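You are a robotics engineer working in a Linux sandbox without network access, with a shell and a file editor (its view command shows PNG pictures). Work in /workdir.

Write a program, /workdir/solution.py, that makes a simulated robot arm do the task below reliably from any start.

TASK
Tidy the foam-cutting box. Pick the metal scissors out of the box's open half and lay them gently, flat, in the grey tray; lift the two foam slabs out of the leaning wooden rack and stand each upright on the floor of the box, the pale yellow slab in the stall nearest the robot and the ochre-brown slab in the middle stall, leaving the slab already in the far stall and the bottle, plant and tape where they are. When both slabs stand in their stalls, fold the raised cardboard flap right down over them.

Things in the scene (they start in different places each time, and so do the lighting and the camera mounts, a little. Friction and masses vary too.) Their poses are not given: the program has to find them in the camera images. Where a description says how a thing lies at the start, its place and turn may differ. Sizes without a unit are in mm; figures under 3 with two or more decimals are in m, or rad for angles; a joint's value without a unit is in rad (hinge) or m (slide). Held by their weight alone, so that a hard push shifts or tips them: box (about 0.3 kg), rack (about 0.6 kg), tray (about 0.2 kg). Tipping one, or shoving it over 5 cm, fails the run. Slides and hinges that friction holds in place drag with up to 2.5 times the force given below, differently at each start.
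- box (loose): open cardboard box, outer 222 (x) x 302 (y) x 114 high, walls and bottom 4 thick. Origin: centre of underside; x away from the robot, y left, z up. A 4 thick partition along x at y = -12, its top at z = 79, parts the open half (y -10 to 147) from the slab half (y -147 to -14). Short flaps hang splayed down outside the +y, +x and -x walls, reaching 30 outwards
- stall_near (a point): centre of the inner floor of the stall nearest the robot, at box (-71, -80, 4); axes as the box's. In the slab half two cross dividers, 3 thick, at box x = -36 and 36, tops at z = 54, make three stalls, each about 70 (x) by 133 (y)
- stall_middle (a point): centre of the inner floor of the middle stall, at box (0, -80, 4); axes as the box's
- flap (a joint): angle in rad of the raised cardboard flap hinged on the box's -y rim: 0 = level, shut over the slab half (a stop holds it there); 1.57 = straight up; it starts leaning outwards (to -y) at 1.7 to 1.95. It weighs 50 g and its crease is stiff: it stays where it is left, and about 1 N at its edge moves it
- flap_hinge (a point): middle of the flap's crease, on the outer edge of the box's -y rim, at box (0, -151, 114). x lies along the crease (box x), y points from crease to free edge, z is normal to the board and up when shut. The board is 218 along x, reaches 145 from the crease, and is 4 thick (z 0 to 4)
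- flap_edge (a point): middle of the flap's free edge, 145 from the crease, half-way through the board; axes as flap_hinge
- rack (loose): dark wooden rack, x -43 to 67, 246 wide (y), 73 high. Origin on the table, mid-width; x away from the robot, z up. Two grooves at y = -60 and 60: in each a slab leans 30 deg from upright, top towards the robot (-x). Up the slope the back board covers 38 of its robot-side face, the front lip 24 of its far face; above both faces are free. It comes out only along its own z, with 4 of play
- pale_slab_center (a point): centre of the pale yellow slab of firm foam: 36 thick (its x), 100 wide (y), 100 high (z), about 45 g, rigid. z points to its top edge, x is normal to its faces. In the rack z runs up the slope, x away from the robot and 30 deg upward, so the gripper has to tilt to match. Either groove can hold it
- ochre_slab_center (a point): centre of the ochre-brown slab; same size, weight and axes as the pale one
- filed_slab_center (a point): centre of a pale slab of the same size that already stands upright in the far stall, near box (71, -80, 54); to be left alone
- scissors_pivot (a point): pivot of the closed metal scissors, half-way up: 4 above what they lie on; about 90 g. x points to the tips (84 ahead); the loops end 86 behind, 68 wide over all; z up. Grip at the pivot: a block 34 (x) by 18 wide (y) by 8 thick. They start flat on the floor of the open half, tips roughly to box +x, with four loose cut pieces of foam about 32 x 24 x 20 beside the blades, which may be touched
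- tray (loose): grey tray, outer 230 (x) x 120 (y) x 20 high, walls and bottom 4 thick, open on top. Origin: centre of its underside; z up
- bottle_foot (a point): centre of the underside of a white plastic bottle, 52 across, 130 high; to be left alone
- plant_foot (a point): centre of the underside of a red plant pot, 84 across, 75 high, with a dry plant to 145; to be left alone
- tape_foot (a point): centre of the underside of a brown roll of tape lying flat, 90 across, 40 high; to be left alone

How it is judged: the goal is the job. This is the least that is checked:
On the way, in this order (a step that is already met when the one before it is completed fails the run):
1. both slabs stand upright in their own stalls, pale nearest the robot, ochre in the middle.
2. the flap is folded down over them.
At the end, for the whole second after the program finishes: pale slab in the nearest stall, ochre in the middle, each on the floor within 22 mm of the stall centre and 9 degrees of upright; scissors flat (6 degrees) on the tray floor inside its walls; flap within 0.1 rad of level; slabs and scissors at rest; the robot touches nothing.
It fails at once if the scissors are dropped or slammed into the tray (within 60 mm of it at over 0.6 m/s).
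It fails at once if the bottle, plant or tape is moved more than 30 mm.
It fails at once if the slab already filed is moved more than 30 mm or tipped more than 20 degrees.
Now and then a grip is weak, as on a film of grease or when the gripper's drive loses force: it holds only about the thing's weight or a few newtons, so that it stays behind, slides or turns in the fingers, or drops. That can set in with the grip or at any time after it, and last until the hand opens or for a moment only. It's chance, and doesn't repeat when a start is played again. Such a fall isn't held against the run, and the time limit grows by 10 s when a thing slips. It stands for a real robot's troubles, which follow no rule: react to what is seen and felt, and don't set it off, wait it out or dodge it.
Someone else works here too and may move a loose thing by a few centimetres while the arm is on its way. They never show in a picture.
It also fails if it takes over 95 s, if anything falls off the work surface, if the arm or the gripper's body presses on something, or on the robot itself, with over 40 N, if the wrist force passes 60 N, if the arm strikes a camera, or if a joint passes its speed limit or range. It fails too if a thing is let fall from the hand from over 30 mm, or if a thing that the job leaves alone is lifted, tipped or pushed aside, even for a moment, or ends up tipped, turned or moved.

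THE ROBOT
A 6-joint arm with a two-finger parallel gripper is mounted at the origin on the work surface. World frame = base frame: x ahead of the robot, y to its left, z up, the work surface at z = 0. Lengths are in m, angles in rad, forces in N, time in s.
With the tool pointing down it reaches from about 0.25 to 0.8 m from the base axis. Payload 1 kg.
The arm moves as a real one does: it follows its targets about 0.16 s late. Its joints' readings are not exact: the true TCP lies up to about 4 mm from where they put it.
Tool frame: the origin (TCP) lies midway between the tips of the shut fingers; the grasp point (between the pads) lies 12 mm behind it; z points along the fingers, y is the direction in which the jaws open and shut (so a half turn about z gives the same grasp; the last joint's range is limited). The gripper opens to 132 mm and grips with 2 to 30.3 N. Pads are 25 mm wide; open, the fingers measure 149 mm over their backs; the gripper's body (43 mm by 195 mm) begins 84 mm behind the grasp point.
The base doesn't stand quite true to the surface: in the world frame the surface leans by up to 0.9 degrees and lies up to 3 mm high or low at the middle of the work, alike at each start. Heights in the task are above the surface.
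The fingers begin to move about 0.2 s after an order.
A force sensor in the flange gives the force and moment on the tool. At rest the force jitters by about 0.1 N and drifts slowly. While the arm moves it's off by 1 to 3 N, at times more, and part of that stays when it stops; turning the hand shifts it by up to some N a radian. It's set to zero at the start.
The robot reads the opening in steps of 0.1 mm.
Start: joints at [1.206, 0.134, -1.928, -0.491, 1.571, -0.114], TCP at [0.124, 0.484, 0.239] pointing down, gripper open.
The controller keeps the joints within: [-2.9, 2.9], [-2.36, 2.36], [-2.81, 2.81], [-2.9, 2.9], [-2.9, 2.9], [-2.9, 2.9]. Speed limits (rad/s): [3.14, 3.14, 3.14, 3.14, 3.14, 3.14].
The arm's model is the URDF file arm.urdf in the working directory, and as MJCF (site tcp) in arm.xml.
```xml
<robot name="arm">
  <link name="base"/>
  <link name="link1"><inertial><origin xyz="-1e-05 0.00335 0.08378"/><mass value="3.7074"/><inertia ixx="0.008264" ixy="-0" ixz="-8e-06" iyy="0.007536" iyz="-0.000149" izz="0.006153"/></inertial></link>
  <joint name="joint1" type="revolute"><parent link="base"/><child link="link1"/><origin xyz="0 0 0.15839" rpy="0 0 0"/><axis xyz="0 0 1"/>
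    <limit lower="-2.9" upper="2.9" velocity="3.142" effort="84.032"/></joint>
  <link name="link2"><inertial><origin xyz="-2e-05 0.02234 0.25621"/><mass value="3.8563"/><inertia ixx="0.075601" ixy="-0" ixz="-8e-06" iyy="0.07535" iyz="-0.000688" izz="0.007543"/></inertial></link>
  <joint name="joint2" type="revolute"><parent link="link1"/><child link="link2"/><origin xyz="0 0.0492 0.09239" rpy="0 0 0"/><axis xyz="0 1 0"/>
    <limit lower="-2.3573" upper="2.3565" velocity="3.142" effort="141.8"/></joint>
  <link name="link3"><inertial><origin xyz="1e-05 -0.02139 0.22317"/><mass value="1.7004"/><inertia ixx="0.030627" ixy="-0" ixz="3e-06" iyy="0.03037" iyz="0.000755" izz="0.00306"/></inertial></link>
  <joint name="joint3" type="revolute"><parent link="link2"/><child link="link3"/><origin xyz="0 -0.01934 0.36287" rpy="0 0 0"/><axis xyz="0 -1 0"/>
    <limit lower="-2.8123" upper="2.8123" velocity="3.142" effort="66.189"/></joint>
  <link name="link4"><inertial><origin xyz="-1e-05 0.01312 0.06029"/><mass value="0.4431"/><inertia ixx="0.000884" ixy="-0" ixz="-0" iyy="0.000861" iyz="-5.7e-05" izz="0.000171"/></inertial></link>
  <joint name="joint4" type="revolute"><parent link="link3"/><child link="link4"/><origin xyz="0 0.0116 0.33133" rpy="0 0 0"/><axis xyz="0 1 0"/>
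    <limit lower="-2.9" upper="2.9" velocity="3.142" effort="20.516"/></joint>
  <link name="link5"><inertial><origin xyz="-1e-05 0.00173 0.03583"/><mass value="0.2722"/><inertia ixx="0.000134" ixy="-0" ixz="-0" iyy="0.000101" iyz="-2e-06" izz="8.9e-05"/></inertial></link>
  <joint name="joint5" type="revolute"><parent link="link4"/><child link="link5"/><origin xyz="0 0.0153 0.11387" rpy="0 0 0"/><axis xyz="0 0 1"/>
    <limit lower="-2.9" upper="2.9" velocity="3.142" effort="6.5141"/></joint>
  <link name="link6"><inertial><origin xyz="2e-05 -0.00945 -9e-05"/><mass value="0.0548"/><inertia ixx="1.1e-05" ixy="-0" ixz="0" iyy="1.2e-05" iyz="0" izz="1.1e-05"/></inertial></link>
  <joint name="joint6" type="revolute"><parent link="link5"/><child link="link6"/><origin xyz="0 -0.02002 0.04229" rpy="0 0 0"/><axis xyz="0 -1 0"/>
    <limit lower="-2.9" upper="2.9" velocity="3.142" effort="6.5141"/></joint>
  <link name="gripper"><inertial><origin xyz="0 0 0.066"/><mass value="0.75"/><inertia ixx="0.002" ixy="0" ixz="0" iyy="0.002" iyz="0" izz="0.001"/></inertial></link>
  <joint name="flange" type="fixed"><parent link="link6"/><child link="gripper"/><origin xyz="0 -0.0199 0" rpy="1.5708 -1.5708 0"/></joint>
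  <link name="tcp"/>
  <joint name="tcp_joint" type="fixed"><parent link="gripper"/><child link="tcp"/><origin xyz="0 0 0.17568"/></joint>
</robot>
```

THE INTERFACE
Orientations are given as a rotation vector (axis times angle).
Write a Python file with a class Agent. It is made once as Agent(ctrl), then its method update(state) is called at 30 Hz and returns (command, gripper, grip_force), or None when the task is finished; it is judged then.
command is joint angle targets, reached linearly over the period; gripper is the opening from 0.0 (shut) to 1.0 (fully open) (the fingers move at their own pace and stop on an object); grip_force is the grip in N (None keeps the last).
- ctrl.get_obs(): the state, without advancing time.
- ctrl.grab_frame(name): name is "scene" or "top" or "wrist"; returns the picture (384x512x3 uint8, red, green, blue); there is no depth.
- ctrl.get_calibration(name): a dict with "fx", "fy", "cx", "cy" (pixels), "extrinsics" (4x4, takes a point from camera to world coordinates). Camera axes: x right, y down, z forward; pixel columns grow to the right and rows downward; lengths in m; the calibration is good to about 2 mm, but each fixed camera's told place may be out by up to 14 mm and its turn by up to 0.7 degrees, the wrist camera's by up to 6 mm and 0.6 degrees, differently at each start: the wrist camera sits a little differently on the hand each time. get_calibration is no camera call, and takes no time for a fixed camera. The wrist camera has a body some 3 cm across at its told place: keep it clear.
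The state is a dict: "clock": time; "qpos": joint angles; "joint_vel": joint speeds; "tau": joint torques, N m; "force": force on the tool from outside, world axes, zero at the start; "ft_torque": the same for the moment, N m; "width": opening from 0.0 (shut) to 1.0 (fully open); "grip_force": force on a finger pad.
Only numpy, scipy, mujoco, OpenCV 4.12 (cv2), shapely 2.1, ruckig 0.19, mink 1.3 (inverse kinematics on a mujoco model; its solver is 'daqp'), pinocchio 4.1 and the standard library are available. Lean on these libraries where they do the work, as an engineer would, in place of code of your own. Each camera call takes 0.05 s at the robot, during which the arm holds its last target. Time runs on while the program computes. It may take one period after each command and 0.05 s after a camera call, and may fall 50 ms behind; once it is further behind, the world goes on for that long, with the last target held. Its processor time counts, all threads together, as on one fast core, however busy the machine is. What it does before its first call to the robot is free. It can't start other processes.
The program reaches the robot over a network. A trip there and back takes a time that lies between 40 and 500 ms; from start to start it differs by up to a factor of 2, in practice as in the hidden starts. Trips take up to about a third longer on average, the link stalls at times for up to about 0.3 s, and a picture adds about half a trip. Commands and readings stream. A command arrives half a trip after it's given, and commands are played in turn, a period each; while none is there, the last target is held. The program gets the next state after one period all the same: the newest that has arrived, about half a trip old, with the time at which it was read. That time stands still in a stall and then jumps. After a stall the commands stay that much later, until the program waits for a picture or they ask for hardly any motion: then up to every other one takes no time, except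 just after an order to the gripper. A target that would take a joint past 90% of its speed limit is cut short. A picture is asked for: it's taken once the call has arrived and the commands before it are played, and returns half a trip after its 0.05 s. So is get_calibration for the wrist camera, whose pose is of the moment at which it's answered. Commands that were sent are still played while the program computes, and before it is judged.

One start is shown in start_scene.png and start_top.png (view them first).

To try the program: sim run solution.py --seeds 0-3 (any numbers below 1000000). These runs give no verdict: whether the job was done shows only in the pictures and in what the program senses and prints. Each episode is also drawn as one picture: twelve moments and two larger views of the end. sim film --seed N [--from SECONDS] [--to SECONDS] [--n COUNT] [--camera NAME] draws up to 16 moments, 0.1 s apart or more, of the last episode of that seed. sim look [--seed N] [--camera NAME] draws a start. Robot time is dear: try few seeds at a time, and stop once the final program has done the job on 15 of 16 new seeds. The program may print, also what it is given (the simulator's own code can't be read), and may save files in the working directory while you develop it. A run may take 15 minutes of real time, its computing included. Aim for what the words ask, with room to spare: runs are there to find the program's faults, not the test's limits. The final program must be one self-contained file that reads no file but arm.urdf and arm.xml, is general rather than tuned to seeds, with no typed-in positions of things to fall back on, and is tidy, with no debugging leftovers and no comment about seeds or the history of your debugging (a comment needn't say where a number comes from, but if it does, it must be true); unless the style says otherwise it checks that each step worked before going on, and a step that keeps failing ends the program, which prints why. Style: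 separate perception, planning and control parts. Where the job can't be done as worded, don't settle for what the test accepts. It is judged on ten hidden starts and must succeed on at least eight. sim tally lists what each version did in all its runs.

```bash
cd /workdir; ls -la; cat arm.xml; sim --help; nproc
```

View /workdir/start_scene.png

View /workdir/start_top.png

```text
total 528
drwxr-xr-x  3 agent agent   4096 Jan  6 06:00 .
drwxr-xr-x 23 root  root    4096 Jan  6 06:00 ..
-rw-r--r--  1 agent agent   3039 Jan  1  1970 arm.urdf
-rw-r--r--  1 agent agent   2076 Jan  1  1970 arm.xml
drwxr-xr-x  2 agent agent   4096 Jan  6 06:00 pics
-rw-r--r--  1 agent agent 265412 Jan  1  1970 start_scene.png
-rw-r--r--  1 agent agent 251448 Jan  1  1970 start_top.png
<mujoco model="arm">
  <compiler angle="radian" eulerseq="XYZ"/>
  <worldbody>
    <body name="link1" pos="0 0 0.15839" euler="0 0 0">
      <joint name="joint1" axis="0 0 1" range="-2.9 2.9" armature="2.34"/>
      <inertial pos="-1e-05 0.00335 0.08378" mass="3.7074" fullinertia="0.008264 0.007536 0.006153 -0 -8e-06 -0.000149"/>
      <body name="link2" pos="0 0.0492 0.09239" euler="0 0 0">
        <joint name="joint2" axis="0 1 0" range="-2.3573 2.3565" armature="3.98"/>
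        <inertial pos="-2e-05 0.02234 0.25621" mass="3.8563" fullinertia="0.075601 0.07535 0.007543 -0 -8e-06 -0.000688"/>
        <body name="link3" pos="0 -0.01934 0.36287" euler="0 0 0">
          <joint name="joint3" axis="0 -1 0" range="-2.8123 2.8123" armature="1.46"/>
          <inertial pos="1e-05 -0.02139 0.22317" mass="1.7004" fullinertia="0.030627 0.03037 0.00306 -0 3e-06 0.000755"/>
          <body name="link4" pos="0 0.0116 0.33133" euler="0 0 0">
            <joint name="joint4" axis="0 1 0" range="-2.9 2.9" armature="0.146"/>
            <inertial pos="-1e-05 0.01312 0.06029" mass="0.4431" fullinertia="0.000884 0.000861 0.000171 -0 -0 -5.7e-05"/>
            <body name="link5" pos="0 0.0153 0.11387" euler="0 0 0">
              <joint name="joint5" axis="0 0 1" range="-2.9 2.9" armature="0.0168"/>
              <inertial pos="-1e-05 0.00173 0.03583" mass="0.2722" fullinertia="0.000134 0.000101 8.9e-05 -0 -0 -2e-06"/>
              <body name="link6" pos="0 -0.02002 0.04229" euler="0 0 0">
                <joint name="joint6" axis="0 -1 0" range="-2.9 2.9" armature="0.0132"/>
                <inertial pos="2e-05 -0.00945 -9e-05" mass="0.0548" fullinertia="1.1e-05 1.2e-05 1.1e-05 -0 0 0"/>
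                <body name="gripper" pos="0 -0.0199 0" euler="1.5708 -1.5708 0">
                  <inertial pos="0 0 0.066" mass="0.75" diaginertia="0.002 0.002 0.001"/>
                  <site name="tcp" pos="0 0 0.17568"/>
                </body>
              </body>
            </body>
          </body>
        </body>
      </body>
    </body>
  </worldbody>
</mujoco>usage: sim [-h] {run,look,film,tally} ...

positional arguments:
  {run,look,film,tally}

options:
  -h, --help            show this help message and exit
4
```

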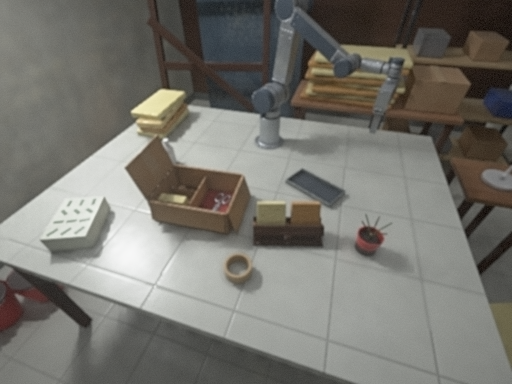

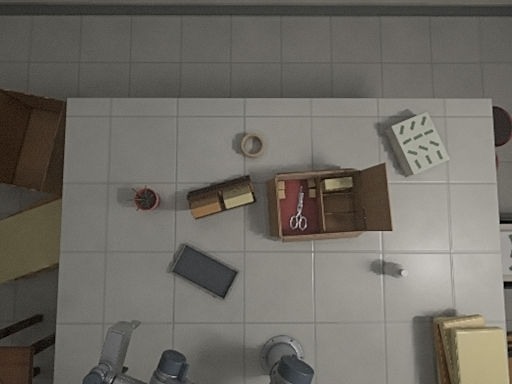

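```bash
cd /workdir; for c in run look film tally; do sim $c --help; done; sim look --seed 1 --camera wrist; sim look --seed 1 --camera top; ls pics; python -c "import cv2,mujoco,sys;print(sys.version,mujoco.__version__)"; python -c "import matplotlib"
```

```text
usage: sim run [-h] [--seeds SEEDS] [--film] program

positional arguments:
  program

options:
  -h, --help     show this help message and exit
  --seeds SEEDS
  --film
usage: sim look [-h] [--seed SEED] [--camera CAMERA]

options:
  -h, --help       show this help message and exit
  --seed SEED
  --camera CAMERA
usage: sim film [-h] [--seed SEED] [--from START] [--to STOP] [--n N]
                [--camera CAMERA]

options:
  -h, --help       show this help message and exit
  --seed SEED
  --from START
  --to STOP
  --n N
  --camera CAMERA
usage: sim tally [-h] [program]

positional arguments:
  program

options:
  -h, --help  show this help message and exit
picture: /workdir/pics/look_1.png
picture: /workdir/pics/look_2.png
look_1.png
look_2.png
3.13.15 (main, Aug  5 2026, 12:25:43) [GCC 15.3.0] 3.10.0
Traceback (most recent call last):
  File "<string>", line 1, in <module>
    import matplotlib
ModuleNotFoundError: No module named 'matplotlib'
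```

View /workdir/pics/look_1.png

View /workdir/pics/look_2.png

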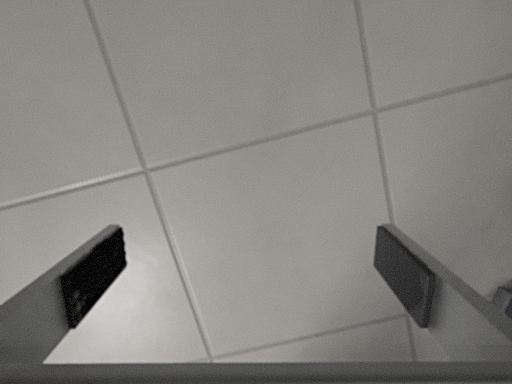

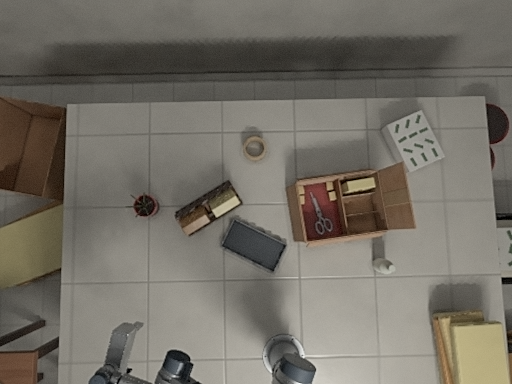

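```bash
cd /workdir; mkdir -p dev data; cat > dev/probe.py <<'E'
import numpy as np, pickle, time, os, mujoco
np.set_printoptions(precision=4,suppress=True)
class Agent:
    def __init__(s,ctrl):
        s.c=ctrl; s.n=0
        d={}
        o=ctrl.get_obs(); print(o)
        for n in ['top','scene','wrist']:
            d[n]=(ctrl.grab_frame(n),ctrl.get_calibration(n)); print(n,d[n][1],ctrl.get_obs()['clock'])
        d['obs']=o
        m=mujoco.MjModel.from_xml_path('arm.xml'); da=mujoco.MjData(m); da.qpos[:]=o['qpos']; mujoco.mj_kinematics(m,da)
        T=np.eye(4);T[:3,:3]=da.site_xmat[0].reshape(3,3);T[:3,3]=da.site_xpos[0]
        print(T);print(np.linalg.inv(T)@np.array(d['wrist'][1]['extrinsics']))
        pickle.dump(d,open('data/probe_%d.pkl'%(time.time()*1000),'wb'))
        print(os.getcwd())
    def update(s,st):
        s.n+=1
        print(st['clock'])
        if s.n>4: return None
        return st['qpos'],1.0,None
E
sim run dev/probe.py --seeds 0-1; ls data pics
```

```bash
cd /workdir; for s in 2 3 4 5 6 7 8 9 10; do sim look --seed $s --camera top; done; ls pics
```

```text
seed 0: ran (2.04 s)
  peaks (forces smoothed over 0.04 s; joint_speed as a share of its limit): {'wrist_N': 0.05, 'joint_speed': 0.0}
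  printed:
    {'clock': 0.0, 'qpos': array([ 1.2062,  0.1345, -1.9283, -0.4906,  1.5708, -0.1139]), 'joint_vel': array([ 0.0001, -0.0004,  0.0036, -0.    , -0.0002, -0.0002]), 'tau': array([ -0.0783, -11.9855,  12.719 ,  -2.0128,  -0.0192,   0.0274]), 'force': array([0., 0., 0.]), 'ft_torque': array([-0.    , -0.0005,  0.0003]), 'grip_force': 0.0, 'width': 1.0003034901365704}
    top {'fx': 337.44939127876955, 'fy': 337.44939127876955, 'cx': 253.8421213904143, 'cy': 196.81701256700228, 'extrinsics': array([[-0.013 , -0.9973,  0.0721,  0.5108],
           [-0.9999,  0.0125, -0.0079,  0.1038],
           [ 0.0069, -0.0722, -0.9974,  1.305 ],
           [ 0.    ,  0.    ,  0.    ,  1.    ]])} 0.1167
    scene {'fx': 262.6832947064888, 'fy': 262.6832947064888, 'cx': 252.80828901513541, 'cy': 192.9678398122736, 'extrinsics': array([[-0.2903,  0.6643, -0.6888,  1.1985],
           [ 0.9569,  0.2097, -0.2011,  0.2925],
           [ 0.0109, -0.7175, -0.6965,  0.7964],
           [ 0.    ,  0.    ,  0.    ,  1.    ]])} 0.2667
    wrist {'fx': 313.8107952008607, 'fy': 313.8107952008607, 'cx': 257.9802767402062, 'cy': 189.01757779141462, 'extrinsics': array([[ 0.9688, -0.24  , -0.0617,  0.1406],
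           [-0.2478, -0.9382, -0.2417,  0.5507],
           [ 0.0002,  0.2495, -0.9684,  0.3943],
           [ 0.    ,  0.    ,  0.    ,  1.    ]])} 0.5333
    [[ 0.2481  0.9687 -0.0005  0.124 ]
     [ 0.9687 -0.2481 -0.0012  0.4842]
     [-0.0013 -0.0002 -1.      0.2381]
     [ 0.      0.      0.      1.    ]]
    [[ 0.0003 -0.9687 -0.2482  0.0683]
     [ 1.      0.0002  0.0004 -0.0005]
     [-0.0003 -0.2482  0.9687 -0.1563]
     [ 0.      0.      0.      1.    ]]
    /workdir
    0.5333
    0.55
    0.5833
    0.6333
    0.6667
seed 1: ran (2.12 s)
  peaks (forces smoothed over 0.04 s; joint_speed as a share of its limit): {'wrist_N': 0.04, 'joint_speed': 0.0}
  printed:
    {'clock': 0.0, 'qpos': array([ 1.2062,  0.1345, -1.9283, -0.4906,  1.5708, -0.1138]), 'joint_vel': array([-0.0003, -0.0001,  0.0037,  0.0002,  0.0011,  0.0004]), 'tau': array([ -0.0635, -12.075 ,  12.7528,  -2.0026,   0.0563,   0.0637]), 'force': array([0., 0., 0.]), 'ft_torque': array([0.0053, 0.0036, 0.002 ]), 'grip_force': 0.0, 'width': 1.0003034901365704}
    top {'fx': 337.44939127876955, 'fy': 337.44939127876955, 'cx': 253.8421213904143, 'cy': 196.81701256700228, 'extrinsics': array([[-0.0199, -0.9964,  0.0825,  0.4836],
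           [-0.9998,  0.02  ,  0.0007,  0.1175],
           [-0.0023, -0.0825, -0.9966,  1.3199],
           [ 0.    ,  0.    ,  0.    ,  1.    ]])} 0.1333
    scene {'fx': 262.6832947064888, 'fy': 262.6832947064888, 'cx': 252.80828901513541, 'cy': 192.9678398122736, 'extrinsics': array([[-0.249 ,  0.6618, -0.7071,  1.2042],
           [ 0.9685,  0.1759, -0.1764,  0.2732],
           [ 0.0076, -0.7287, -0.6848,  0.7504],
           [ 0.    ,  0.    ,  0.    ,  1.    ]])} 0.325
    wrist {'fx': 313.8107952008607, 'fy': 313.8107952008607, 'cx': 257.9802767402062, 'cy': 189.01757779141462, 'extrinsics': array([[ 0.9688, -0.24  , -0.0617,  0.1406],
           [-0.2478, -0.9382, -0.2417,  0.5507],
           [ 0.0002,  0.2495, -0.9684,  0.3943],
           [ 0.    ,  0.    ,  0.    ,  1.    ]])} 0.6
    [[ 0.2482  0.9687 -0.0005  0.124 ]
     [ 0.9687 -0.2482 -0.0013  0.4842]
     [-0.0013 -0.0002 -1.      0.238 ]
     [ 0.      0.      0.      1.    ]]
    [[ 0.0004 -0.9687 -0.2482  0.0684]
     [ 1.      0.0003  0.0004 -0.0004]
     [-0.0004 -0.2482  0.9687 -0.1564]
     [ 0.      0.      0.      1.    ]]
    /workdir
    0.6
    0.6333
    0.6667
    0.6917
    0.725
seed 0 drawn, picture: /workdir/pics/film_2_0.png
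seed 1 drawn, picture: /workdir/pics/film_2_1.png
2 run
data:
probe_1799215299353.pkl
probe_1799215299992.pkl

pics:
film_2_0.png
film_2_1.png
look_1.png
look_2.png
```

```text
picture: /workdir/pics/look_3.png
picture: /workdir/pics/look_4.png
picture: /workdir/pics/look_5.png
picture: /workdir/pics/look_6.png
picture: /workdir/pics/look_7.png
picture: /workdir/pics/look_8.png
picture: /workdir/pics/look_9.png
picture: /workdir/pics/look_10.png
picture: /workdir/pics/look_11.png
film_2_0.png
film_2_1.png
look_1.png
look_10.png
look_11.png
look_2.png
look_3.png
look_4.png
look_5.png
look_6.png
look_7.png
look_8.png
look_9.png
```

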